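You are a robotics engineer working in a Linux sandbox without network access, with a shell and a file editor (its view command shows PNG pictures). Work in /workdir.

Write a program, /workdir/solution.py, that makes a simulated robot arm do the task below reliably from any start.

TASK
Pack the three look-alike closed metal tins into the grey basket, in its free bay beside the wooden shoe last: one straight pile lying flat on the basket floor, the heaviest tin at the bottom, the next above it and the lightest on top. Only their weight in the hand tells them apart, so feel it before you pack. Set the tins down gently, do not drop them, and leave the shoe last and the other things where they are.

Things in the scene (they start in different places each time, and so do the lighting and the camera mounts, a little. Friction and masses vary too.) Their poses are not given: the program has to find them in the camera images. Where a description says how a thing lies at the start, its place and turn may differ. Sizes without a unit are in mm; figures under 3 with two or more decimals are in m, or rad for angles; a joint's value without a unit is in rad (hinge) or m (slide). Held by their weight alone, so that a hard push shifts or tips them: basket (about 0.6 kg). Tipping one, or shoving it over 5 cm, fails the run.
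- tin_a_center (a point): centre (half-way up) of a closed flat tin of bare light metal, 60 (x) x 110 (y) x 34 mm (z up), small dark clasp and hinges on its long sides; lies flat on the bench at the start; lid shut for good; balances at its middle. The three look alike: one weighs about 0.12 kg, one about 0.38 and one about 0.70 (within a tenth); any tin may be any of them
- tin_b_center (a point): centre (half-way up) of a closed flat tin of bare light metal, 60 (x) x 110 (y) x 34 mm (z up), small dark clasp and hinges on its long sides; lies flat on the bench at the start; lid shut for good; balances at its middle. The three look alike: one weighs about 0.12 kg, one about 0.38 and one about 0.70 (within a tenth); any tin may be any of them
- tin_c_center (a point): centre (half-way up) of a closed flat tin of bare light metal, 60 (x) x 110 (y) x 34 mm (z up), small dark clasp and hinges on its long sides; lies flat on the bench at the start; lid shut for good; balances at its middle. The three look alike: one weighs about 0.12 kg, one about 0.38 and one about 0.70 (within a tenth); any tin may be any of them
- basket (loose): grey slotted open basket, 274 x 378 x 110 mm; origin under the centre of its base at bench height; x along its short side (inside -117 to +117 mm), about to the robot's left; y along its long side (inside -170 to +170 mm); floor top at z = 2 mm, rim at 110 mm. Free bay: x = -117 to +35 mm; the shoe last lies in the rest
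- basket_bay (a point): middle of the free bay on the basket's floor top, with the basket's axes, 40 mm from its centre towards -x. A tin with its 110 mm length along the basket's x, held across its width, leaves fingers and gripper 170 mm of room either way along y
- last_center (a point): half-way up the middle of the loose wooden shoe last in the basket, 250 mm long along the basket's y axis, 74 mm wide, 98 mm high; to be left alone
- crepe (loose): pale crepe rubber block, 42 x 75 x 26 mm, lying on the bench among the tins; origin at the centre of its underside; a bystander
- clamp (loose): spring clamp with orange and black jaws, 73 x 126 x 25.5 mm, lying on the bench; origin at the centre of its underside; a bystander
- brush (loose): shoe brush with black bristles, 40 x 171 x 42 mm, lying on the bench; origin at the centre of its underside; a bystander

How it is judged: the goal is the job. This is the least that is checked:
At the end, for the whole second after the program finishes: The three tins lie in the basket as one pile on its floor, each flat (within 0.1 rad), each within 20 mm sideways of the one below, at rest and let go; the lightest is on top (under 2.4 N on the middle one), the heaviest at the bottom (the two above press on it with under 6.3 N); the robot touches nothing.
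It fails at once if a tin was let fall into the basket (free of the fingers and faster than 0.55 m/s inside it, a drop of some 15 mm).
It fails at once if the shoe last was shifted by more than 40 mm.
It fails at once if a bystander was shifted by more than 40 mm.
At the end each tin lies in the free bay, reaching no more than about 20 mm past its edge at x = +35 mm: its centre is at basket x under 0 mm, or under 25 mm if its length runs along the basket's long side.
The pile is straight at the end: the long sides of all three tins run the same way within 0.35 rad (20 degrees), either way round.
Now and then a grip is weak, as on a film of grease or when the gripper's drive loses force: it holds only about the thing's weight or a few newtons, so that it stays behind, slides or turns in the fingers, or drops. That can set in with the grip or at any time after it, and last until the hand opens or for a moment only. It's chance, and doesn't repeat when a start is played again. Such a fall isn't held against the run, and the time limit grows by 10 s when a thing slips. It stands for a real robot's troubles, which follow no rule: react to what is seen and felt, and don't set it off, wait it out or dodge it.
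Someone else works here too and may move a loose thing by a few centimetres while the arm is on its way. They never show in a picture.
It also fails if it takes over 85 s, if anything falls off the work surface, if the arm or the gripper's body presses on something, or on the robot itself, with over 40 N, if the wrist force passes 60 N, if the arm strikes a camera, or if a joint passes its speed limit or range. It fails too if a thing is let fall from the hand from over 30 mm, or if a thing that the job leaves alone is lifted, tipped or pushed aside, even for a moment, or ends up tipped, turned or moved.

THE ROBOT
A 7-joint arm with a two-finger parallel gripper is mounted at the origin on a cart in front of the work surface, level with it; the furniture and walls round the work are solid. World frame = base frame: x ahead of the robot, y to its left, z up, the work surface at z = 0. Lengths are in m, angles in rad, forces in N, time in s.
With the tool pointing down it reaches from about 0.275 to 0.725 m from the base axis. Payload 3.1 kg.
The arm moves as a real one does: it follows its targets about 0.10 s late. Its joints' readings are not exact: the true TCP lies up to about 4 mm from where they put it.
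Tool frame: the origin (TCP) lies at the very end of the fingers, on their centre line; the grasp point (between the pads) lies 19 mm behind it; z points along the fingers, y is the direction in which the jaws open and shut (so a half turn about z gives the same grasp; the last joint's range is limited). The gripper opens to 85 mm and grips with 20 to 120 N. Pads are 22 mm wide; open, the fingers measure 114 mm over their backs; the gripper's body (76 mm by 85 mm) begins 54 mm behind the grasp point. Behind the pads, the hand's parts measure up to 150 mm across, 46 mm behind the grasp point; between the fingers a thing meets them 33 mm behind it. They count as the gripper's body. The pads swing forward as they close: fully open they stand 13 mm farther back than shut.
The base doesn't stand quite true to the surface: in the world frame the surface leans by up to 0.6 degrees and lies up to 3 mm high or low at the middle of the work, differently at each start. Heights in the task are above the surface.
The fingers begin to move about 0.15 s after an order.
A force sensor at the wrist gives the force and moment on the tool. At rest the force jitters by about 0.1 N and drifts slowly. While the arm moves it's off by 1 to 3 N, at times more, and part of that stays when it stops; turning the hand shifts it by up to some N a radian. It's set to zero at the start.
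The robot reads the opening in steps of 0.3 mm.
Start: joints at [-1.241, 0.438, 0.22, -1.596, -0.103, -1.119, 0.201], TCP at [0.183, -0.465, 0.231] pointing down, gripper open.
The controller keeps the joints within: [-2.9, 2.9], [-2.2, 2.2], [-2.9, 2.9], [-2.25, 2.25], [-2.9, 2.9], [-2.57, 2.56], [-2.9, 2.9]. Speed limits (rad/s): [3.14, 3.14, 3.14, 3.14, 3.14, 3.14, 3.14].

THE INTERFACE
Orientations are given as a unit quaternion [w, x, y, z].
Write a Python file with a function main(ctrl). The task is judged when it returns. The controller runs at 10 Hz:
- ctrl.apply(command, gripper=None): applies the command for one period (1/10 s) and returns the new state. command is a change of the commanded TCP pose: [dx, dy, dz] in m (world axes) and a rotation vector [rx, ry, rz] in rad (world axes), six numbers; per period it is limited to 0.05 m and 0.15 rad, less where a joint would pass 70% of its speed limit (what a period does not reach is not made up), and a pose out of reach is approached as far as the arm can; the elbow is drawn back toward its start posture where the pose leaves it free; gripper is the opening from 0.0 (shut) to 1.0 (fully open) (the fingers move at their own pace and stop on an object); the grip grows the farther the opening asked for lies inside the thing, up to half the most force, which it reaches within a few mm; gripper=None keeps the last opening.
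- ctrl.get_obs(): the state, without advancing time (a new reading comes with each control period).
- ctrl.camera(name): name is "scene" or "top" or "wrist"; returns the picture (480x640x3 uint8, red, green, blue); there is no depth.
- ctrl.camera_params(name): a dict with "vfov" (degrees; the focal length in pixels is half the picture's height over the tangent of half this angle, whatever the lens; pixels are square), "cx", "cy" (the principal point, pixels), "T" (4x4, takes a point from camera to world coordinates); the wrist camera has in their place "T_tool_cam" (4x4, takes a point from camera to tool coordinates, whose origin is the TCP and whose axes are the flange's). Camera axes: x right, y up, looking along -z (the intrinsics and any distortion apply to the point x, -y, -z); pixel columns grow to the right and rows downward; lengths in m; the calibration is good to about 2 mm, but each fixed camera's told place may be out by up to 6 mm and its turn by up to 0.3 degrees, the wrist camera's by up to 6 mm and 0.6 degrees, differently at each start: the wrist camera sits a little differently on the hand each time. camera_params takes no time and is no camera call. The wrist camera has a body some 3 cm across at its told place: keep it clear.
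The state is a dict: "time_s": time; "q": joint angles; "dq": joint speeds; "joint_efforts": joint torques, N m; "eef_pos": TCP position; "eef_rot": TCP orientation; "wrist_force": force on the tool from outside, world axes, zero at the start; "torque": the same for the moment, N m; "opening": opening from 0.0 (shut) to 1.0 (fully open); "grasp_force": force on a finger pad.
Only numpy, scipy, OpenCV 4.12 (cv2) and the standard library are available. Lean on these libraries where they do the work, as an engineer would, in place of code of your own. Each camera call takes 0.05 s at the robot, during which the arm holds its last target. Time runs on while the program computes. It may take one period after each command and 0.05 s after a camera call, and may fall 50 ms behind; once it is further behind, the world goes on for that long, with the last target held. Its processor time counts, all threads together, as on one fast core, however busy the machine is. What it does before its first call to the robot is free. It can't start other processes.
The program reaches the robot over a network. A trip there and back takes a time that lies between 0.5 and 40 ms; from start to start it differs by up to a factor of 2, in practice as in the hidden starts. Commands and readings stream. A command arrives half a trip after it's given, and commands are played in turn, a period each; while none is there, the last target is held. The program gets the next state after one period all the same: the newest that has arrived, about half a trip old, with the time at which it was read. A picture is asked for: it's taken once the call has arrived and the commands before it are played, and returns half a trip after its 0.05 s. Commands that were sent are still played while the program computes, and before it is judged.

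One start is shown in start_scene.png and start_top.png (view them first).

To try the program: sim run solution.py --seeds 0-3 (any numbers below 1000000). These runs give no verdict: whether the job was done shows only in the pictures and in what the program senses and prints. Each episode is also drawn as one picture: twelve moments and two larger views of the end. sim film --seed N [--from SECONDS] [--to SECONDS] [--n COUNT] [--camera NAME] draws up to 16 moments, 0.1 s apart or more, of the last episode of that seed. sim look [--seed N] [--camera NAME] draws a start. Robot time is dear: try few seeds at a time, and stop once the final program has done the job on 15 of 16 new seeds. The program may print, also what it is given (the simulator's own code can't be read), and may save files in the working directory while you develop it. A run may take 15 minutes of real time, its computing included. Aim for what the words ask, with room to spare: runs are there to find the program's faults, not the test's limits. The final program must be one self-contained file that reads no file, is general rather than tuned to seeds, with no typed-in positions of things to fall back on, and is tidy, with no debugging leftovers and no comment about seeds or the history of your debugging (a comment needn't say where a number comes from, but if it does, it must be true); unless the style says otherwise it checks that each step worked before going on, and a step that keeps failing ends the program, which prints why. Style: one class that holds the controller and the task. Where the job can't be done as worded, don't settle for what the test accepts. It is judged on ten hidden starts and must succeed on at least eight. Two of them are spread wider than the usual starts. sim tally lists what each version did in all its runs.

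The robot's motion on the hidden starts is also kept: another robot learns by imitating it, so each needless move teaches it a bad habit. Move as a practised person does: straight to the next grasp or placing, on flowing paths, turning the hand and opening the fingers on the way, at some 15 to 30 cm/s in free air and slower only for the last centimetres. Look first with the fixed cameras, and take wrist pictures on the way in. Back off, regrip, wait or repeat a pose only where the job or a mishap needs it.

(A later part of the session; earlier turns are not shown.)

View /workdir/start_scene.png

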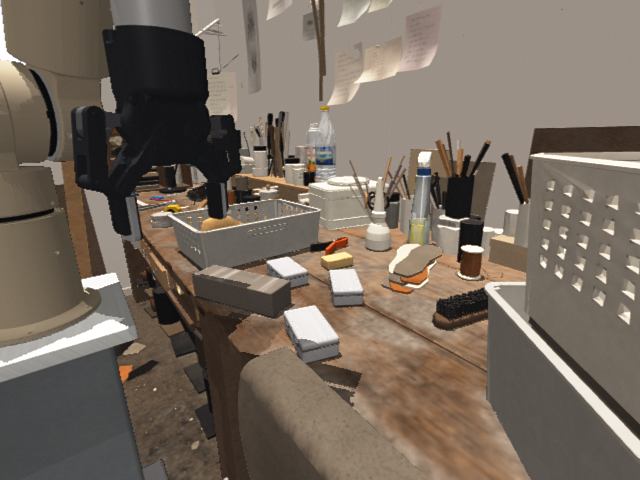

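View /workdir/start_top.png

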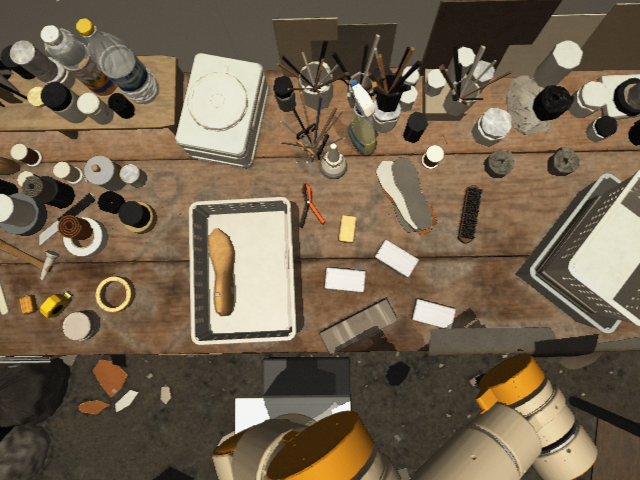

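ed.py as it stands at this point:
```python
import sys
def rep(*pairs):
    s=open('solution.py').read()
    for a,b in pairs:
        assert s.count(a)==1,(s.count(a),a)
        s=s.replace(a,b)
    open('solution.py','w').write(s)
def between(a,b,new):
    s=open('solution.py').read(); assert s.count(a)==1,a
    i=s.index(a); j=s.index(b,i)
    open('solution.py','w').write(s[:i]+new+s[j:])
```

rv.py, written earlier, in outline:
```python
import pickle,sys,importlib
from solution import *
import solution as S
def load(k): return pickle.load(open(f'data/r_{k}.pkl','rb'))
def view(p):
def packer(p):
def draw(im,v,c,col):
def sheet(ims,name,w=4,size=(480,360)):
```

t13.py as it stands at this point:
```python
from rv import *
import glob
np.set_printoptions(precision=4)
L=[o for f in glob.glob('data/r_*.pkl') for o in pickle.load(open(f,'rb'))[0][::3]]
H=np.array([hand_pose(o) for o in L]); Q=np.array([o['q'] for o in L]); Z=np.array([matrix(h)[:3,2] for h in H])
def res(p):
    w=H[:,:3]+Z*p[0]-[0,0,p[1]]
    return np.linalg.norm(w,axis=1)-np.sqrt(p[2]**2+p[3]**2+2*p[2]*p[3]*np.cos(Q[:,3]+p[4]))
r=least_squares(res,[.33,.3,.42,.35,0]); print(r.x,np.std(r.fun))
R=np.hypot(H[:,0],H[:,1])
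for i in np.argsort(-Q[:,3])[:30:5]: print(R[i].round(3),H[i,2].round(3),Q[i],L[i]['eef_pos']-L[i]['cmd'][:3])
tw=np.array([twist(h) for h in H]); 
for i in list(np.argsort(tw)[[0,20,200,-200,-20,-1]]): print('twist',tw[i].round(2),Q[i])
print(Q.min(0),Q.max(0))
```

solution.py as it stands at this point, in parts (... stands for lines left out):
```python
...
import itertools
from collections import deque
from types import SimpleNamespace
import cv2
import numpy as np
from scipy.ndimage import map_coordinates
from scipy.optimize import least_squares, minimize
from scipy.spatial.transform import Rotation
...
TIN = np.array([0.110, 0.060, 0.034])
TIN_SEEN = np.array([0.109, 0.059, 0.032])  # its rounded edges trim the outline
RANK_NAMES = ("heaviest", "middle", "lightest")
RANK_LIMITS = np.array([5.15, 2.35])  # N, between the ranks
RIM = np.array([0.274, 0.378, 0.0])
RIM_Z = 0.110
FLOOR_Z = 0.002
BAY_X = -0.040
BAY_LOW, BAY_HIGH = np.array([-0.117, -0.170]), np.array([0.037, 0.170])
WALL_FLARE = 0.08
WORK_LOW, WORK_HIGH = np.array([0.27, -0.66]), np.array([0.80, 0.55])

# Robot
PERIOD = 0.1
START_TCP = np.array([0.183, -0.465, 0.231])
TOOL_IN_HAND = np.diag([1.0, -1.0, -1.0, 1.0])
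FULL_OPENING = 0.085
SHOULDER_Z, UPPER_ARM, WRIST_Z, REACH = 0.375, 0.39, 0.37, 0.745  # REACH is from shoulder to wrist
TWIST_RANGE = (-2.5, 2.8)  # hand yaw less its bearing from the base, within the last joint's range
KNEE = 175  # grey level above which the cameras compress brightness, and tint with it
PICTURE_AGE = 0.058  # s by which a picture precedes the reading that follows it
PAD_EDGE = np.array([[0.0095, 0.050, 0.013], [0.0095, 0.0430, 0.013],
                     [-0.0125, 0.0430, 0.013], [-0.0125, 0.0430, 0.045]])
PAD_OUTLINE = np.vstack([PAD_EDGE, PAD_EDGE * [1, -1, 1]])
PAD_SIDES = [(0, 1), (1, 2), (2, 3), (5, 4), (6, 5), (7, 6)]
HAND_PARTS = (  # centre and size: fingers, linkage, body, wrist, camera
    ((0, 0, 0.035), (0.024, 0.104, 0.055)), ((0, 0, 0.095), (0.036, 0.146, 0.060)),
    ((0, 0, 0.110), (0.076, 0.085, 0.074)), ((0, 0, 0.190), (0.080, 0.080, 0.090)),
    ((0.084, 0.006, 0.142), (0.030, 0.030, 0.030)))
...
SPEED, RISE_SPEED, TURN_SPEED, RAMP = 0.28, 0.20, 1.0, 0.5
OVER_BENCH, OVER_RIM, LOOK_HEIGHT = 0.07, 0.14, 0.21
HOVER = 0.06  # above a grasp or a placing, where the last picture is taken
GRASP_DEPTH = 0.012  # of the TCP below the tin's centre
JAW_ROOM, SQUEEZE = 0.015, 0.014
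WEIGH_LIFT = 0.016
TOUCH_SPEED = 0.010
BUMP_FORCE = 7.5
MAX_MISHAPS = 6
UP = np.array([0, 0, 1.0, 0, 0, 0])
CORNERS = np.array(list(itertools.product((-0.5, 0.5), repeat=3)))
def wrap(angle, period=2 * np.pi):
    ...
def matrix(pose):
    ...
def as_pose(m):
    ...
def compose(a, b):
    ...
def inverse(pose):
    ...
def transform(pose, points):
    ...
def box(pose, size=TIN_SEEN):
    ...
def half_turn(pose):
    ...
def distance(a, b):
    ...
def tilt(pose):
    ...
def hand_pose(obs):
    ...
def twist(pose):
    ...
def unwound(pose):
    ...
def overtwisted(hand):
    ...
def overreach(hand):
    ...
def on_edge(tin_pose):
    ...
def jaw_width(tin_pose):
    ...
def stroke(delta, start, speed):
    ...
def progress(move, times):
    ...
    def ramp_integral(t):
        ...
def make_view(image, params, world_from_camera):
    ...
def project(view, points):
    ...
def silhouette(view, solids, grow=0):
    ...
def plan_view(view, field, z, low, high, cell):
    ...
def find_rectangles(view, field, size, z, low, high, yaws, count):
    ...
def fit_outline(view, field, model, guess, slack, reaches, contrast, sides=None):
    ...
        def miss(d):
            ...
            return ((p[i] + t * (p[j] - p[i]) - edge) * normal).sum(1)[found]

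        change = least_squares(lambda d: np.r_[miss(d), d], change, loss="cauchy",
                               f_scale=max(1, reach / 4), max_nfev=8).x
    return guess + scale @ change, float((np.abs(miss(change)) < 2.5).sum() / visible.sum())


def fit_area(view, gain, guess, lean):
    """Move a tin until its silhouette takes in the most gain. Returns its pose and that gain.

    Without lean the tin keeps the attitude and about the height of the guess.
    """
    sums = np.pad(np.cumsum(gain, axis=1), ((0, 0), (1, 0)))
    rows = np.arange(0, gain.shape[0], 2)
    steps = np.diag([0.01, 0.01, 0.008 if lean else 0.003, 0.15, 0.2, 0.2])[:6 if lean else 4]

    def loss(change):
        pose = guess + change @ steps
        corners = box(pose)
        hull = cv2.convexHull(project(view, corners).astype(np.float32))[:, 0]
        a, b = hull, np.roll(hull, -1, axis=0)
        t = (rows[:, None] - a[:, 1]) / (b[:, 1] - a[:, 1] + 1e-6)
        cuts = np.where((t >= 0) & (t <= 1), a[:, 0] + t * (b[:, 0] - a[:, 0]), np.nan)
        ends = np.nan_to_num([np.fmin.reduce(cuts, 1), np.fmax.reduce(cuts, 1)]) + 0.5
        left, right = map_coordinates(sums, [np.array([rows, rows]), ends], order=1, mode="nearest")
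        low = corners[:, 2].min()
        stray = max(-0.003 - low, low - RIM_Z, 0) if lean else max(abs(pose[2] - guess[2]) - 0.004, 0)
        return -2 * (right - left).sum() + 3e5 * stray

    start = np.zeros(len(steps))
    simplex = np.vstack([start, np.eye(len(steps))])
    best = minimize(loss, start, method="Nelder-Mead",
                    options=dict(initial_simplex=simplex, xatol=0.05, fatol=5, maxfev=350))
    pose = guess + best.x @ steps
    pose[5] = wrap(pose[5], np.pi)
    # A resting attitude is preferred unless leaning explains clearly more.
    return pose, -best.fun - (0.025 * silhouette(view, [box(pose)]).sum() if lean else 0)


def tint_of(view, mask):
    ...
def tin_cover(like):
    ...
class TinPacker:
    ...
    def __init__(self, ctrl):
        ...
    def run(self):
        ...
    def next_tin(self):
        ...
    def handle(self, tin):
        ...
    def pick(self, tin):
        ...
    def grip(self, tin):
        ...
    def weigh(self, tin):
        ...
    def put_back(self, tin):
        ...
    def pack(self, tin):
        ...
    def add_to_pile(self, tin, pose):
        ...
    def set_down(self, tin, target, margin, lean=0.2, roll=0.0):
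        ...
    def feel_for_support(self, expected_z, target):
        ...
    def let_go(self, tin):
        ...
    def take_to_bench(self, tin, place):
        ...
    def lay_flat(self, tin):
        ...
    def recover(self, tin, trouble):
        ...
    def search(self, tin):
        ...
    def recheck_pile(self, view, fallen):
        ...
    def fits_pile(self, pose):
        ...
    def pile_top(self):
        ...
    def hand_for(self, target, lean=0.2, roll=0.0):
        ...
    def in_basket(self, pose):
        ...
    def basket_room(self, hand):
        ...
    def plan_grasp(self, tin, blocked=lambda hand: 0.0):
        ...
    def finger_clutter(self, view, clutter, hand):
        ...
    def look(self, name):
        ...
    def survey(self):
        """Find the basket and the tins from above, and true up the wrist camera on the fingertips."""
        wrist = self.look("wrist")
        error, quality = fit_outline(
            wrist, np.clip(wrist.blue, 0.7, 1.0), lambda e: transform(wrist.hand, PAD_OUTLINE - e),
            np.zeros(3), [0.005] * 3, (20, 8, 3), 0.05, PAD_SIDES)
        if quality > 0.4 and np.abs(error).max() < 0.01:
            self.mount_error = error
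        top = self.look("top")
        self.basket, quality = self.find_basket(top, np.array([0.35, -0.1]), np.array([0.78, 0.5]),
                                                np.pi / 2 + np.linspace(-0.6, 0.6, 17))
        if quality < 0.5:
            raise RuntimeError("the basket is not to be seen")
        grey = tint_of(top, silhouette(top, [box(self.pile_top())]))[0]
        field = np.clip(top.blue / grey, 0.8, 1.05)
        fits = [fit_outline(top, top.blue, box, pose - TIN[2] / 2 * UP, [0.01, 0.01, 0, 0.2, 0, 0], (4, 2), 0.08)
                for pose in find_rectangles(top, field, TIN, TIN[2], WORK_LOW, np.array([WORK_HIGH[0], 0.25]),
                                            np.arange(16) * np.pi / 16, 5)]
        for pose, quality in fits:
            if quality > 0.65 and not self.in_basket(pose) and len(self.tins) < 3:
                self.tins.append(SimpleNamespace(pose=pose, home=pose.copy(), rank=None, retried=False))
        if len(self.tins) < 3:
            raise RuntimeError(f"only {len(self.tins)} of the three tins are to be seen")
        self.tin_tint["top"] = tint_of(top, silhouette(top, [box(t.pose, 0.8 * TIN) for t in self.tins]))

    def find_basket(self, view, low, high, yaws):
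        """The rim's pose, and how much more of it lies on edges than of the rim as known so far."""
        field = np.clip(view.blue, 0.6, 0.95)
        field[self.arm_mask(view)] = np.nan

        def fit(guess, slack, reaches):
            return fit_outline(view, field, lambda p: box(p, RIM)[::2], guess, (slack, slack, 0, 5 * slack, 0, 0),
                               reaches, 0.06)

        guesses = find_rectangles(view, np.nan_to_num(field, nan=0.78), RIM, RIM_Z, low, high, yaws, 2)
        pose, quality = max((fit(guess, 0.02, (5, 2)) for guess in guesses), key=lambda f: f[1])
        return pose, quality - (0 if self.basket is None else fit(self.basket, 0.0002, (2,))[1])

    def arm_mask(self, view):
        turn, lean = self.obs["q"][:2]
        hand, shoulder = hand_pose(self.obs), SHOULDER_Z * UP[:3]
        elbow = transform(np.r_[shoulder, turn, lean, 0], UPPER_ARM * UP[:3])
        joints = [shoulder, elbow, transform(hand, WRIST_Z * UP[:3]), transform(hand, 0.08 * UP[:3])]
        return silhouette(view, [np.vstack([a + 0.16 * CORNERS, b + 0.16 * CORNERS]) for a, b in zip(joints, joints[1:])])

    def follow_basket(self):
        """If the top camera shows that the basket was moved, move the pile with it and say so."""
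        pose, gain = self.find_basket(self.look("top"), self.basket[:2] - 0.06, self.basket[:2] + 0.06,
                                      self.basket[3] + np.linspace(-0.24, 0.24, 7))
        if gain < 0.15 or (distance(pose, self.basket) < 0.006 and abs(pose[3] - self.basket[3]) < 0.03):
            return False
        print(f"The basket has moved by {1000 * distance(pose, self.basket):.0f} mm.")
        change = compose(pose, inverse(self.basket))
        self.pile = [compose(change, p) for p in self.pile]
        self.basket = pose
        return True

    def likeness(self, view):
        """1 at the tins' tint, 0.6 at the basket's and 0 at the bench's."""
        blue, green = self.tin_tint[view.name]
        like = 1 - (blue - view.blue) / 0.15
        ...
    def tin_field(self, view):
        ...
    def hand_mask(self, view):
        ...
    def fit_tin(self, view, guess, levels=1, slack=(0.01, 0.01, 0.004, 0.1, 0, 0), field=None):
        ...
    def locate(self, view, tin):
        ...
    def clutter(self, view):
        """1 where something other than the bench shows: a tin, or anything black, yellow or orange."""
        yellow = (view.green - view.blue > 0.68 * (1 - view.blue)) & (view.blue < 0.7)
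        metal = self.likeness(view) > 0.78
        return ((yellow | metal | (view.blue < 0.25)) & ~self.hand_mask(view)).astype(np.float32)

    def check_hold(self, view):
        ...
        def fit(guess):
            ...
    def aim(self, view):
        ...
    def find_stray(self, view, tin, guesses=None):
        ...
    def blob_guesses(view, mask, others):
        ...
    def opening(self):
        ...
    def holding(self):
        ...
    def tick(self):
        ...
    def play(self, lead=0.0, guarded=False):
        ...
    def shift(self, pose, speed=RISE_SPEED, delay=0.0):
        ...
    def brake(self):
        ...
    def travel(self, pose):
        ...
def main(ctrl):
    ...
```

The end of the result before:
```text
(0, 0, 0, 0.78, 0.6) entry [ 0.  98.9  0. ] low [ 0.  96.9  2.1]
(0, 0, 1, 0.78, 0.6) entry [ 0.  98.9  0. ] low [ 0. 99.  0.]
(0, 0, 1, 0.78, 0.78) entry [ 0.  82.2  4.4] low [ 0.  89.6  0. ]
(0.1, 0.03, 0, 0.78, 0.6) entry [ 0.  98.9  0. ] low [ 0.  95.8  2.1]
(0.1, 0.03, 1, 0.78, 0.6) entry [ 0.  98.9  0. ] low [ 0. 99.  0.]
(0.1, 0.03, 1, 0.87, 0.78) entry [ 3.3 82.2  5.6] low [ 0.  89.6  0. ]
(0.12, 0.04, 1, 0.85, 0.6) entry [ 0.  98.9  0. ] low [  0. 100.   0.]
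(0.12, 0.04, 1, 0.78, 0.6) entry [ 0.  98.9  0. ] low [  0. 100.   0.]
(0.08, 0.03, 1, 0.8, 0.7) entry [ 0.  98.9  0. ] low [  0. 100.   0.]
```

```bash
cd /workdir; cat > e7.py <<'E'
from ed import *
between('''    def find_basket''','''        print(f"The basket''','''    def follow_basket(self):
        """If the top camera shows that the basket was moved, move the pile with it and say so."""
        view = self.look("top")
        found = find_rim(view, self.basket[:2] - 0.05, self.basket[:2] + 0.05,
                         self.basket[3] + np.linspace(-0.2, 0.2, 7), 1)
        pose, quality = max(found, fit_rim(view, self.basket, 0.03, (16, 5, 2)), key=lambda fit: fit[1])
        # The arm hides part of the rim, so a new place counts only if it fits clearly better.
        better = quality > fit_rim(view, self.basket, 0.0002, (2,))[1] + 0.15
        if not better or (distance(pose, self.basket) < 0.006 and abs(pose[3] - self.basket[3]) < 0.03):
            return False
''')
rep(('''def fit_area(''','''def fit_rim(view, guess, slack, reaches):
    return fit_outline(view, np.clip(view.blue, 0.6, 0.95), lambda p: box(p, RIM)[::2], guess,
                       (slack, slack, 0, 5 * slack, 0, 0), reaches, 0.06)


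def find_rim(view, low, high, yaws, count):
    guesses = find_rectangles(view, np.clip(view.blue, 0.6, 0.95), RIM, RIM_Z, low, high, yaws, count)
    return max((fit_rim(view, guess, 0.02, (5, 2)) for guess in guesses), key=lambda fit: fit[1])


def fit_area('''),
('''self.find_basket(top, np.array([0.35, -0.1]), np.array([0.78, 0.5]),
                                                np.pi / 2 + np.linspace(-0.6, 0.6, 17))''','''find_rim(top, np.array([0.35, -0.1]), np.array([0.78, 0.5]),
                                        np.pi / 2 + np.linspace(-0.6, 0.6, 17), 3)'''),
("SHOULDER_Z, UPPER_ARM, WRIST_Z, REACH = 0.375, 0.39, 0.37, 0.745","SHOULDER_Z, WRIST_Z, REACH = 0.375, 0.37, 0.745"))
E
python3 e7.py; cat > t16.py <<'E'
from rv import *
import glob
class C:
    def __init__(s,d): s.d=d
    def get_obs(s): return s.d['obs']
    def camera(s,n): return s.d[n]
    def camera_params(s,n): return s.d[n+'_p']
for f in sorted(glob.glob('data/start*.pkl')):
    s=TinPacker(C(pickle.load(open(f,'rb'))))
    try: s.survey(); print(f,s.basket[[0,1,3]]*1e3,[t.pose[:2]*1e3 for t in s.tins],s.mount_error*1e3)
    except RuntimeError as e: print(f,e)
E
python3 t16.py;  cat solution.py devtail.py inj.py > devi.py; sim run devi.py --seeds 13-20 | grep -v drawn
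```

```text
data/start0.pkl [ 537.2  204.5 1420.6] [array([486.4, -70.4]), array([ 683.5, -143.7]), array([ 486.5, -366.1])] [ 2.1  2.4 -2.7]
data/start1.pkl [ 518.1  248.5 1551.2] [array([ 516.6, -211. ]), array([ 642.9, -171. ]), array([ 393.3, -479.1])] [ 1.  -3.7 -1.1]
data/start10.pkl [ 495.3  219.6 1487.8] [array([ 522.3, -227.6]), array([510.1, -79.8]), array([ 457.5, -434.9])] [ 2.3 -3.5  2.4]
data/start11.pkl [ 525.8  227.2 1428. ] [array([517.7, -93.7]), array([ 590.2, -231.6]), array([ 495.5, -372.8])] [4.1 1.8 1.9]
data/start12.pkl [ 600.6  205.  1484.7] [array([562.9, -69.8]), array([ 667.1, -219. ]), array([ 518.1, -379.4])] [-3.4 -0.3 -3.3]
data/start13.pkl [ 613.7  178.9 1497.6] [array([ 532.7, -271.2]), array([ 484. , -125.5]), array([ 476.7, -450.7])] [-1.1  3.2 -2.5]
data/start14.pkl [ 583.6  216.5 1681.9] [array([565.2, -67.4]), array([ 648.4, -193.4]), array([ 484.3, -325.1])] [ 1.5  1.7 -1.8]
data/start15.pkl [ 603.5  178.9 1640.8] [array([ 467.9, -124.8]), array([ 592.9, -219.8]), array([ 516.2, -417.9])] [-2.4 -5.2 -3.6]
data/start2.pkl [ 654.   237.2 1445.6] [array([ 556.2, -263.8]), array([651.4,  -1.2]), array([ 687. , -156.4])] [3.4 0.9 0.3]
data/start3.pkl [ 615.3  200.2 1510.6] [array([ 570.6, -149. ]), array([ 494.3, -334.5]), array([460.7, -62.8])] [-1.8  0.5 -2.1]
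data/start4.pkl [ 556.6  231.4 1436.4] [array([ 491.1, -383.7]), array([ 520.1, -110.3]), array([595., -22.])] [-1.9  0.5  3.5]
data/start5.pkl [ 596.3  192.3 1502.7] [array([462.4, -53.2]), array([ 588.7, -168.3]), array([ 482.3, -355.9])] [-5.2  1.6  2.7]
data/start6.pkl [ 472.1  268.9 1475.2] [array([ 531.5, -260.7]), array([ 607.9, -151.9]), array([ 513.2, -457.5])] [-1.5  2.2 -4. ]
data/start7.pkl [ 599.1  214.1 1489.6] [array([ 437.4, -381.2]), array([ 592.6, -179.1]), array([ 559.5, -305.1])] [-1.1 -1.3 -1.4]
data/start8.pkl [ 595.3  206.2 1588.2] [array([490.1,  -1.2]), array([ 468.8, -391. ]), array([ 677. , -193.3])] [ 0.3 -2.  -1.2]
data/start9.pkl [ 656.6  183.  1649.5] [array([459.3, -48.7]), array([ 499.5, -304.1]), array([ 622.5, -192.3])] [-1.2  2.6 -1.7]
seed 13: ran (45.38 s, 0.47 s of it while the program computed)
  peaks (forces smoothed over 0.04 s; joint_speed as a share of its limit): {'wrist_N': 18.12, 'joint_speed': 0.27}
  printed:
      [4.1] GRIP FORCE DROP 28.39019224047661 weigh
      [4.5] hold True [-1.3  0.2  3.8 -4.   5.   0. ] was [-1.1 11.   2.3]
    A tin weighs 3.9 N: the middle.
      [5.9] set down dz -3.4 peak 11
    A tin weighs 1.1 N: the lightest.
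      [11.3] set down dz 0.0 peak 13
    A tin weighs 6.7 N: the heaviest.
      [20.1] set down dz 0.7 peak 17
      [21.0] piled, in basket [  -37.5    -0.4   -90.3 -3137.1]
      [25.7] GRIP FORCE DROP 13.906362690031528 pack
    Mishap: the tin slipped out.
      [34.5] set down dz -1.5 peak 6
      [35.2] piled, in basket [  -37.6    -0.2   -57.8 -3139.5]
      [41.5] INJECT at basket x -45 z 160 pile 2
      [41.6] GRIP FORCE DROP 0.0 set_down
    Mishap: the tin slipped out or caught on something.
      [43.7] stray wrist [  -40.3    -1.9    88.2 -3121.9     0.      0. ]
      [43.7] piled, in basket [  -40.3    -1.9   -21.8 -3121.9]
    Done: the three tins are piled in the basket.
    key 25291 mount [-1.1  3.2 -2.5]
seed 14: ran (54.92 s, 0.88 s of it while the program computed)
  peaks (forces smoothed over 0.04 s; joint_speed as a share of its limit): {'wrist_N': 25.81, 'joint_speed': 0.38}
  printed:
    A tin weighs 1.0 N: the lightest.
      [6.0] set down dz -0.0 peak 25
    A tin weighs 7.2 N: the heaviest.
      [11.7] INJECT at basket x -221 z 160 pile 0
      [11.9] GRIP FORCE DROP 0.0 pack
    Mishap: the tin slipped out.
      [14.0] stray wrist [-185.8   22.3   20.3 2814.4    0.     0. ]
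      [15.3] grasp shifted [  8.   0. -12.   0.   0.   0.] room 5.7 blocked 0.00
      [18.2] INJECT at basket x -108 z 160 pile 0
      [18.4] GRIP FORCE DROP 0.1554802878990813 pack
    Mishap: the tin slipped out.
    The basket has moved by 11 mm.
      [20.4] stray wrist [  -1.7   22.9   13.  1888.6    0.     0. ]
      [23.2] stray wrist [  -3.9   25.    16.  1892.4    0.     0. ]
      [23.2] grasp shifted [  24.    -1.6   -8.  3141.6    0.   200. ] room -14.3 blocked 0.00
      [32.4] set down dz 2.2 peak 12
      [33.2] piled, in basket [-39.4   0.  -88.8   7.9]
    A tin weighs 3.7 N: the middle.
      [42.5] set down dz -5.1 peak 8
      [43.1] piled, in basket [-39.7   1.4 -59.9   2.4]
      [52.5] set down dz 0.9 peak 18
      [53.1] piled, in basket [-39.5   3.3 -25.    1.9]
    Done: the three tins are piled in the basket.
    key 3835 mount [ 1.5  1.7 -2.1]
seed 15: ran (60.01 s, 0.54 s of it while the program computed)
  peaks (forces smoothed over 0.04 s; joint_speed as a share of its limit): {'wrist_N': 19.31, 'joint_speed': 0.31}
  printed:
    A tin weighs 1.2 N: the lightest.
      [6.0] set down dz -0.0 peak 17
    A tin weighs 6.5 N: the heaviest.
      [15.7] set down dz -1.5 peak 17
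      [16.6] piled, in basket [ -40.    -0.9  -92.5 3140.5]
    A tin weighs 3.9 N: the middle.
      [26.0] set down dz -0.9 peak 13
      [26.7] piled, in basket [ -40.1   -1.2  -59.4 3137.3]
      [34.9] INJECT at basket x -40 z 110 pile 2
      [35.1] GRIP FORCE DROP 0.9644233854487538 set_down
    Mishap: the tin slipped out.
      [38.6] hold True [-2.8 -0.1 -6.9 43.2 -7.4  0. ] was [-1.2 10.8  2.2]
      [40.4] set down dz -1.8 peak 10
      [45.1] INJECT at basket x -155 z 160 pile 2
      [45.3] GRIP FORCE DROP 1.1792142922058702 pack
    Mishap: the tin slipped out.
      [47.3] stray wrist [  -32.9  -104.9    18.1 -1539.3     0.      0. ]
      [47.3] stray wrist [ -42.7   -1.9   54.1 3137.8    0.     0. ]
      [49.9] stray wrist [  -39.    -98.7    20.4 -1549.7     0.      0. ]
      [49.9] grasp shifted [-16.  -0. -12.   0.   0.   0.] room 3.0 blocked 0.03
      [51.2] stray wrist [  -38.3  -100.5    22.3 -1554.1     0.      0. ]
      [55.5] hold True [-1.4 -0.1  5.4  6.3  6.8  0. ] was [-0.4 10.7  2.2]
      [55.5] aim [-0.3 -7.7  0.   0. ]
      [57.7] set down dz 0.8 peak 8
      [58.3] piled, in basket [-47.1   0.4 -24.6 -12.2]
    Done: the three tins are piled in the basket.
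    key 75340 mount [-2.4 -5.2 -3.5]
seed 16: ran (52.94 s, 0.7 s of it while the program computed)
  peaks (forces smoothed over 0.04 s; joint_speed as a share of its limit): {'wrist_N': 39.36, 'joint_speed': 0.38}
  printed:
    A tin weighs 3.7 N: the middle.
      [5.8] set down dz 0.0 peak 10
    A tin weighs 6.8 N: the heaviest.
      [11.0] INJECT at basket x -296 z 147 pile 0
      [11.2] GRIP FORCE DROP 0.0 pack
    Mishap: the tin slipped out.
      [13.2] stray wrist [-167.3  -42.8   18.   286.5    0.     0. ]
      [14.6] grasp shifted [  -24.     -0.    -12.  -3141.6     0.      0. ] room 9.3 blocked 0.00
      [16.6] INJECT at basket x -193 z 50 pile 0
      [16.8] GRIP FORCE DROP 0.0 pack
    Mishap: the tin slipped out.
      [18.9] stray wrist [-160.2  -43.8   13.   195.6    0.     0. ]
      [20.3] grasp shifted [  -24.      0.    -12.  -3141.6     0.      0. ] room 5.2 blocked 0.00
    Mishap: the fingers struck something.
      [22.0] grasp shifted [ -24.    -0.   -12.  3141.6    0.     0. ] room 2.3 blocked 0.00
    The basket has moved by 17 mm.
      [25.6] aim [-0.1  8.1  0.  -1.6]
      [28.9] set down dz -3.6 peak 14
      [29.8] piled, in basket [ -32.5   20.   -94.6 3137.8]
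      [39.2] set down dz 4.3 peak 11
      [39.9] piled, in basket [ -33.9   20.1  -56.4 3137.8]
      [42.2] locate True d [-53.1   2.6  -2.4 407.    0.    0. ] z 14.6 camz 0.088
      [44.9] GRIP FORCE DROP 26.65387451648712 weigh
    A tin weighs 1.1 N: the lightest.
      [50.5] set down dz -0.3 peak 2
      [51.1] piled, in basket [-37.7  20.5 -22.7  -7.3]
    Done: the three tins are piled in the basket.
    key 817 mount [ 1.8 -0.9 -3.4]
seed 17: stopped at 27.02 s: the force at the wrist passed 60 N (27.02 s, 0.53 s of it while the program computed)
  peaks (forces smoothed over 0.04 s; joint_speed as a share of its limit): {'wrist_N': 66.3, 'joint_speed': 0.37}
  printed:
    A tin weighs 1.0 N: the lightest.
      [5.9] set down dz -0.0 peak 15
    A tin weighs 6.9 N: the heaviest.
      [15.1] set down dz 2.2 peak 22
      [15.8] piled, in basket [ -39.2    0.6  -88.8 3139.2]
    A tin weighs 4.3 N: the middle.
      [21.6] INJECT at basket x -158 z 159 pile 1
      [21.8] GRIP FORCE DROP 0.0 pack
    Mishap: the tin slipped out.
      [23.8] stray wrist [  10.7    5.    34.2 2495.4   55.9 1477.7]
      [23.8] stray wrist [ -38.3    0.2   25.1 3114.9    0.     0. ]
seed 18: ran (48.51 s, 0.8 s of it while the program computed)
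  peaks (forces smoothed over 0.04 s; joint_speed as a share of its limit): {'wrist_N': 28.53, 'joint_speed': 0.35}
  printed:
    A tin weighs 1.4 N: the lightest.
      [5.8] set down dz -0.0 peak 11
    A tin weighs 6.5 N: the heaviest.
      [11.4] INJECT at basket x -132 z 160 pile 0
      [11.6] GRIP FORCE DROP 0.0 pack
    Mishap: the tin slipped out.
      [13.7] stray wrist [  -4.6   31.5   15.4 3088.6    0.     0. ]
      [15.0] stray wrist [  -4.9   32.    17.7 3082.3    0.     0. ]
      [15.0] grasp shifted [  8.   0. -12.   0.   0.   0.] room 9.4 blocked 0.00
      [17.2] INJECT at basket x -13 z 56 pile 0
      [17.4] GRIP FORCE DROP 0.0 pack
    Mishap: the tin slipped out.
      [19.5] stray wrist [ -11.8   48.9   17.4 2830.1    0.     0. ]
      [20.9] stray wrist [ -11.7   48.5   19.1 2828.1    0.     0. ]
      [20.9] grasp shifted [  8.   0. -12.   0.   0.   0.] room 7.1 blocked 0.00
      [24.0] hold True [ -9.9  -0.2   4.6   6.2 -72.1   0. ] was [-8.1 11.1 -0.7]
      [27.1] set down dz -2.0 peak 11
      [27.9] piled, in basket [ -40.8   -0.4  -93.  3137.2]
    A tin weighs 3.3 N: the middle.
      [36.7] set down dz 0.3 peak 16
      [37.4] piled, in basket [ -41.7   -0.9  -58.8 3134.9]
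      [46.1] set down dz 2.0 peak 16
      [46.7] piled, in basket [ -41.6   -1.8  -22.7 3129. ]
    Done: the three tins are piled in the basket.
    key 23322 mount [ 1.8  1.  -4.5]
seed 19: stopped at 17.87 s: the force at the wrist passed 60 N (17.87 s, 0.39 s of it while the program computed)
  peaks (forces smoothed over 0.04 s; joint_speed as a share of its limit): {'wrist_N': 60.49, 'joint_speed': 0.23}
  printed:
    A tin weighs 3.6 N: the middle.
      [5.7] set down dz -0.0 peak 13
    A tin weighs 6.4 N: the heaviest.
      [11.5] INJECT at basket x -290 z 160 pile 0
      [11.7] GRIP FORCE DROP 1.9797938936608261 pack
    Mishap: the tin slipped out.
      [13.8] stray wrist [-176.9 -103.4   13.  -187.3    0.     0. ]
      [15.2] grasp shifted [ -16.     0.   -12.  3141.6    0.     0. ] room 11.5 blocked 0.00
    Mishap: the fingers struck something.
      [16.9] grasp shifted [  -16.      0.    -12.  -3141.6     0.      0. ] room 10.8 blocked 0.00
    Mishap: the fingers struck something.
seed 20: ran (53.08 s, 1.06 s of it while the program computed)
  peaks (forces smoothed over 0.04 s; joint_speed as a share of its limit): {'wrist_N': 36.17, 'joint_speed': 0.36}
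  printed:
    A tin weighs 6.9 N: the heaviest.
      [7.0] INJECT at basket x -227 z 160 pile 0
      [7.2] GRIP FORCE DROP 0.0 pack
    Mishap: the tin slipped out.
      [9.2] stray wrist [ -193.9   -21.     23.1 -1067.8    18.9  -228.5]
      [12.2] stray wrist [ -195.8   -15.6    25.  -1077.8    13.1   -84.3]
      [12.2] grasp shifted [-24.    2.4 -11.8   0.    0.  200. ] room 2.7 blocked 0.03
      [13.6] stray wrist [ -198.6   -16.7    30.4 -1072.2   -19.7    27.4]
      [13.6] grasp shifted [-24.   0. -12.   0.   0.  -0.] room 2.1 blocked 0.05
      [17.4] hold True [ 23.9   0.7   3.3  -7.6 128.4   0. ] was [24.   9.8  1. ]
      [19.6] set down dz 6.2 peak 12
      [20.4] piled, in basket [-37.8  -1.8 -84.8 -14.5]
    A tin weighs 1.2 N: the lightest.
      [26.2] set down dz -0.0 peak 35
    A tin weighs 4.2 N: the middle.
      [32.6] INJECT at basket x -47 z 160 pile 1
      [32.8] GRIP FORCE DROP 0.0 set_down
    Mishap: the tin slipped out or caught on something.
      [34.8] stray wrist [ -49.3 -103.5   18.1   -8.2    0.     0. ]
      [34.8] stray wrist [-36.1  -0.4  27.2 -16.2   0.    0. ]
      [36.2] stray wrist [ -49.3 -102.8   21.8  -12.1    0.     0. ]
      [36.2] grasp shifted [  0.  -1. -12.   0.   0. -80.] room 4.8 blocked 0.00
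      [42.2] set down dz -2.3 peak 15
      [42.9] piled, in basket [-38.6  -2.1 -53.  -18.3]
      [50.7] set down dz -3.2 peak 12
      [51.3] piled, in basket [-39.1  -1.1 -22.2 -25.1]
    Done: the three tins are piled in the basket.
    key 24075 mount [-1.4  0.6 -2.1]
8 run
```

```bash
cd /workdir; python3 -c "
from rv import *
trace(load(817)[0],20.2,23.3); print(); trace(load(24075)[0],25,26.4)"; sim film --seed 19 --from 14 --to 17.9 --n 12 --camera scene; sim film --seed 17 --from 23.5 --to 27 --n 12 --camera wrist;  sim film --seed 19 --from 14 --to 17.9 --n 12 --camera wrist
```

```text
20.21 pick     [680.7  18.4  69.6] e [ 0.5 -0.2 17. ] F [ 0.9  0.1 -1. ] T [ 2.2 -0.   1.1] op 74.9/75 gf 0
20.39 pick     [680.8  17.7  63.1] e [-1.4  0.3  5.4] F [-1.1 -0.2 -0.5] T [ 0.8  9.4 -1. ] op 74.9/75 gf 0
20.49 pick     [681.2  15.3  60.4] e [1.2 2.1 6.5] F [0.8 0.2 1. ] T [ 1.1 -3.3  1. ] op 74.9/75 gf 0
20.59 pick     [681.3  14.5  54.9] e [-0.1  1.9  7. ] F [-0.3 -0.5  0.4] T [ 0.4  3.8 -0.9] op 74.9/75 gf 0
20.69 pick     [681.3  14.5  45.4] e [ 0.5  1.7 11.3] F [-0.1  0.2  1.3] T [ 4.7  3.5 -0.5] op 74.9/75 gf 0
20.79 pick     [681.3  14.5  33.8] e [ 0.4  0.6 13.9] F [0.  0.2 0.8] T [1.2 2.4 2.2] op 74.9/75 gf 0
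20.89 pick     [681.3  14.5  22.2] e [-0.3 -0.1 13.3] F [ 0.6 -0.1 -0.6] T [1.7 5.  0.5] op 74.9/75 gf 0
20.99 pick     [681.3  14.5  12.7] e [-0.9 -1.1 10.5] F [-0.4 -0.6 -0.4] T [ 0.4  1.1 -0.4] op 74.9/75 gf 0
21.09 pick     [681.3  14.5   6.7] e [ 0.  -1.5  7.6] F [-4.1  4.9 25.8] T [ 78.8 -33.8  15.2] op 74.9/75 gf 14
21.19 recover  [681.3  14.5  11.3] e [ 4.  -0.7  1.3] F [-2.2  8.4 42.1] T [ 151.8 -139.5   35.6] op 74.9/75 gf 21
21.29 recover  [681.3  14.5  13.2] e [ 2.1 -0.3 -2.5] F [1.2 2.  6.5] T [ 32.2 -38.5   6.1] op 74.9/75 gf 3
21.39 recover  [681.3  14.5  13.2] e [-0.1 -1.6 -4. ] F [-1.2 -0.9 -0.1] T [-1.3  6.4  0.5] op 74.9/75 gf 0
21.49 pick     [681.3  14.5  14.1] e [-0.9 -1.2 -4.5] F [-0.7  0.1 -0. ] T [6.1 3.3 0.5] op 74.9/75 gf 0
21.59 pick     [681.3  14.5  19.5] e [-2.  -1.5 -9.2] F [-0.   0.2 -0.5] T [3.5 0.5 1.3] op 74.9/75 gf 0
21.69 pick     [681.3  14.5  30.7] e [ -2.4  -1.3 -14.6] F [-0.3  1.  -0.2] T [ 4.4 -0.5  1.4] op 74.9/75 gf 0
21.79 pick     [681.3  14.5  44.7] e [ -3.1  -2.7 -17.2] F [0.  0.1 0.3] T [-0.9  1.8  0.3] op 74.9/75 gf 0
21.89 pick     [681.3  14.5  56.5] e [ -2.   -1.7 -13.9] F [-1.   0.6  0.5] T [0.  3.7 0.5] op 74.9/75 gf 0
22.07 pick     [681.1  15.2  61.7] e [ 1.5 -0.1 -1.8] F [ 0.4 -0.1  1. ] T [ 2.8 -4.3  0.4] op 74.9/75 gf 0
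22.17 pick     [680.4  17.4  59. ] e [-0.6 -2.   1.1] F [-1.1 -0.1  0.2] T [-0.6  8.6  1.2] op 74.9/75 gf 0
22.27 pick     [680.2  18.1  52.5] e [-0.4 -2.1  7.8] F [-1.  -0.5  0.2] T [-1.7  6.3  1. ] op 74.9/75 gf 0
22.37 pick     [680.2  18.1  43. ] e [ 3.3 -0.9 16.5] F [-0.3  0.   2.1] T [ 0.6 -2.4  0.8] op 74.9/75 gf 0
22.47 pick     [680.2  18.1  31.4] e [ 2.2  0.  17.8] F [-1.2 -0.9  0.6] T [ 0.7  3.9 -0.8] op 74.9/75 gf 0
22.57 pick     [680.2  18.1  19.8] e [-0.2  0.3 14.7] F [-0.7 -0.3 -0.3] T [1.1 4.3 1.1] op 74.9/75 gf 0
22.67 pick     [680.2  18.1  10.3] e [-0.9  0.  11.1] F [-0.9 -0.  -0.4] T [0.8 2.8 1.4] op 74.9/75 gf 0
22.77 pick     [680.2  18.1   4.3] e [-1.  -0.1  7. ] F [-0.3  0.   0. ] T [0.1 2.2 0.2] op 74.9/75 gf 0
22.87 pick     [680.2  18.1   1.8] e [-1.  -0.1  3.1] F [ 0.4 -0.3 -0.4] T [1.2 1.1 0.4] op 74.9/75 gf 0
22.97 pick     [680.2  18.1   1.4] e [-0.7 -0.2  0.8] F [-0.4 -0.   0.3] T [1.6 3.  1.7] op 74.9/64 gf 0
23.07 pick     [680.2  18.1   1.4] e [-0.4 -0.3  0.6] F [-0.3 -0.2 -0.2] T [1.4 2.7 0. ] op 72.6/61 gf 0
23.17 pick     [680.2  18.1   1.4] e [-0.3 -0.4  0.6] F [-0.3 -0.1  0.5] T [ 2.7  4.2 -0.7] op 61.9/59 gf 0
23.27 pick     [680.2  18.1   1.4] e [ 0.1 -0.4  0.8] F [-0.7  1.  12. ] T [ 32.5 -17.8  -1.5] op 59.6/56 gf 12

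25.03 set_down [516.1   2.5  20.1] e [-0.5  0.3  0.6] F [-0.5 -0.9 -1.4] T [ 0.1  1.5 -2.4] op 58.6/46 gf 65
25.13 set_down [516.1   2.3  17.6] e [-0.4  0.5  3.1] F [-0.3 -1.  -1.3] T [0.5 1.2 0.2] op 58.6/46 gf 65
25.23 set_down [516.    2.   13.4] e [-0.1  0.9  7.2] F [-1.1 -1.  -1. ] T [-1.6  6.8 -1. ] op 58.6/46 gf 65
25.33 set_down [515.9   1.8   9.9] e [1.3 2.2 7. ] F [ 0.4 -0.9 -1.8] T [ 2.3 -0.4 -2.8] op 58.6/46 gf 65
25.43 set_down [515.9   1.7   7.7] e [0.3 1.6 4.1] F [-0.3 -1.6 -1.4] T [ 0.5 -0.4 -1.4] op 58.6/46 gf 65
25.53 set_down [515.9   1.7   6.6] e [-0.4  0.5  1.9] F [-0.2 -0.6 -1.3] T [-0.3  1.4 -1.2] op 58.6/46 gf 65
25.63 set_down [515.9   1.7   5.6] e [-0.2 -0.2  1.6] F [-0.2 -1.2 -1.1] T [ 0.9  1.  -2.4] op 58.6/46 gf 65
25.73 set_down [515.9   1.7   4.6] e [-0.1 -0.7  1.7] F [-0.1 -0.7 -1.2] T [ 0.2  2.1 -2.1] op 58.6/46 gf 65
25.83 set_down [515.9   1.7   3.6] e [ 0.2 -1.1  2. ] F [ 0.4 -0.6  1.2] T [-4.6 -0.1 -3.8] op 58.6/46 gf 65
25.93 set_down [515.9   1.7   2.6] e [ 0.4 -1.2  2.9] F [-5.   4.4 27.4] T [94.1 99.9  1.6] op 58.6/46 gf 68
26.03 set_down [515.9   1.7   6. ] e [ 0.4 -1.2 -0.5] F [-6.7  6.4 35.3] T [139.8 140.3   1.8] op 58.6/75 gf 69
26.13 set_down [515.9   1.7   6. ] e [ 0.2 -1.6 -1.3] F [-0.5 -1.5  0.7] T [-4.5  4.5 -2.4] op 62.2/75 gf 0
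26.23 set_down [515.9   1.7   6. ] e [ 0.5 -1.7 -1.2] F [ 0.6 -1.2  1.7] T [  0.7 -10.3  -2.8] op 74.7/75 gf 0
26.33 pick     [515.9   1.7   6.7] e [-0.9 -1.8 -2.8] F [-0.6 -1.2 -1.3] T [-0.5  5.2 -0.4] op 74.9/75 gf 0
picture: /workdir/pics/part_0_19.png
picture: /workdir/pics/part_1_17.png
picture: /workdir/pics/part_2_19.png
```

View /workdir/pics/part_0_19.png

View /workdir/pics/part_1_17.png

View /workdir/pics/part_2_19.png

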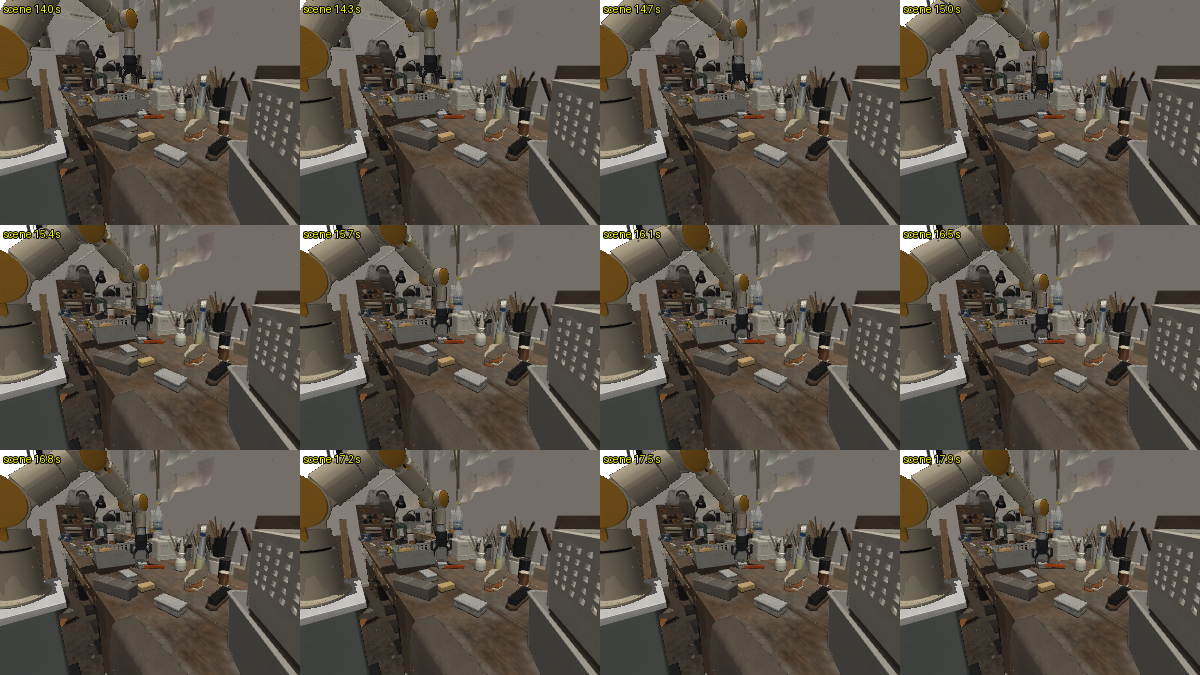

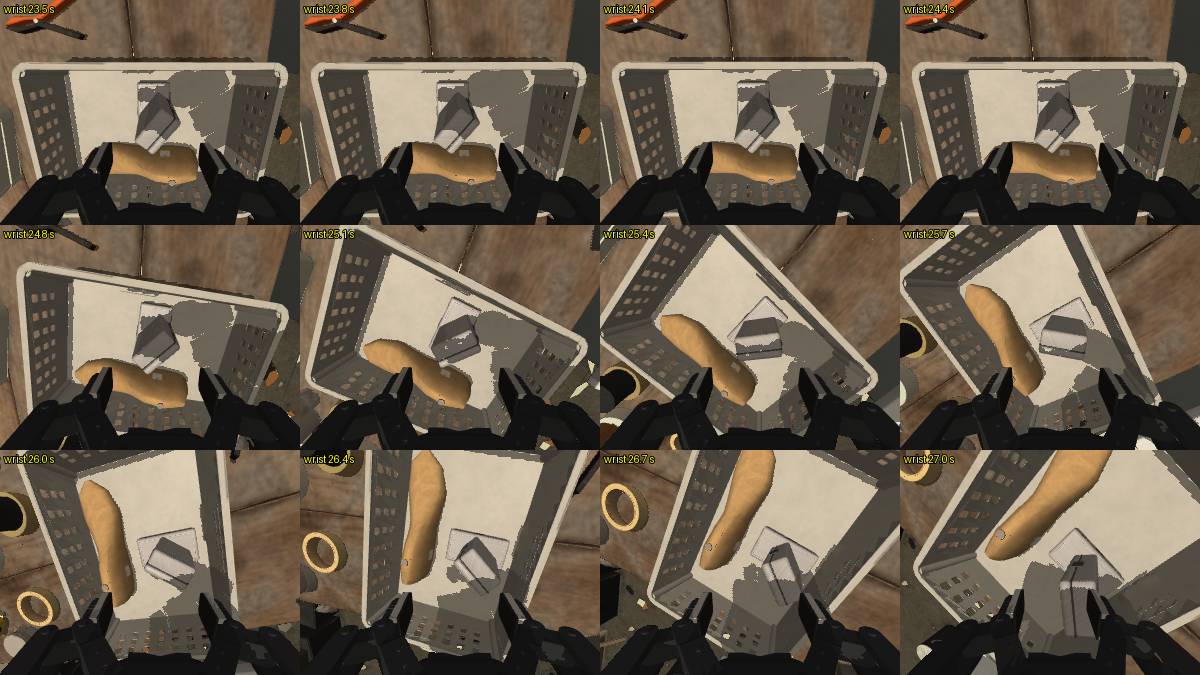

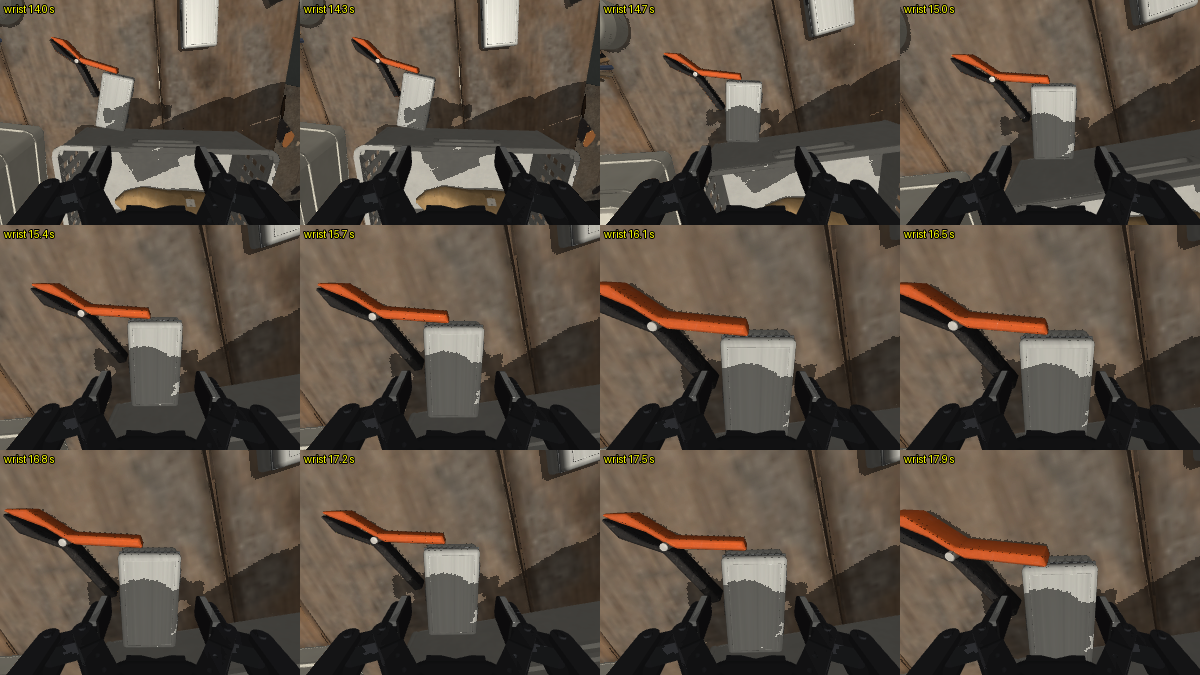

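```bash
cd /workdir; cat > e8.py <<'E'
from ed import *
rep(('''        metal = self.likeness(view) > 0.78
''','''        black = (view.brightness < 70) & (view.blue > self.tin_tint["wrist"][0] - 0.16)
        if self.in_basket(view.hand):
            black[:] = False
        metal = self.likeness(view) > 0.78
'''),("(yellow | metal |","(yellow | black | metal |"))
E
python3 e8.py; cat > t17.py <<'E'
from rv import *
import glob
ims=[]; rng=np.random.default_rng(1); B=[]
for f in sorted(glob.glob('data/r_*.pkl')):
    log,pics=pickle.load(open(f,'rb'))
    for k,p in enumerate(pics[:-1]):
        if p['n']!='wrist' or p['tag']!='pick' or not pics[k+1].get('tin_tint'): continue
        v=view(p); s=packer(p); s.tin_tint=pics[k+1]['tin_tint']; t=min(pics[k+1]['tins'],key=lambda t:distance(t,p['hand']))
        c=s.clutter(v); g=np.r_[t[:2],t[2]-.012,t[3],0,0]; b=s.finger_clutter(v,c,g); B.append(b)
        if b>.0 or '817' in f and 20<p['t']<23 or rng.random()<.06:
            im=p['im'].copy(); im[c>0]=im[c>0]//2+[0,100,0]
            for sd in(-1,1): draw(im,v,transform(g,CORNERS*(.028,.019,0)+(0,sd*.046,.02)),(255,0,0))
            ims.append(cv2.putText(im,'%s %.1f %.2f'%(f[7:-4],p['t'],b),(5,25),0,.9,(255,0,255),2))
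print(len(B),len(ims)); sheet(ims[:20],'a')
E
python3 t17.py
```

View /workdir/pics/a.png

```text
65 8
```

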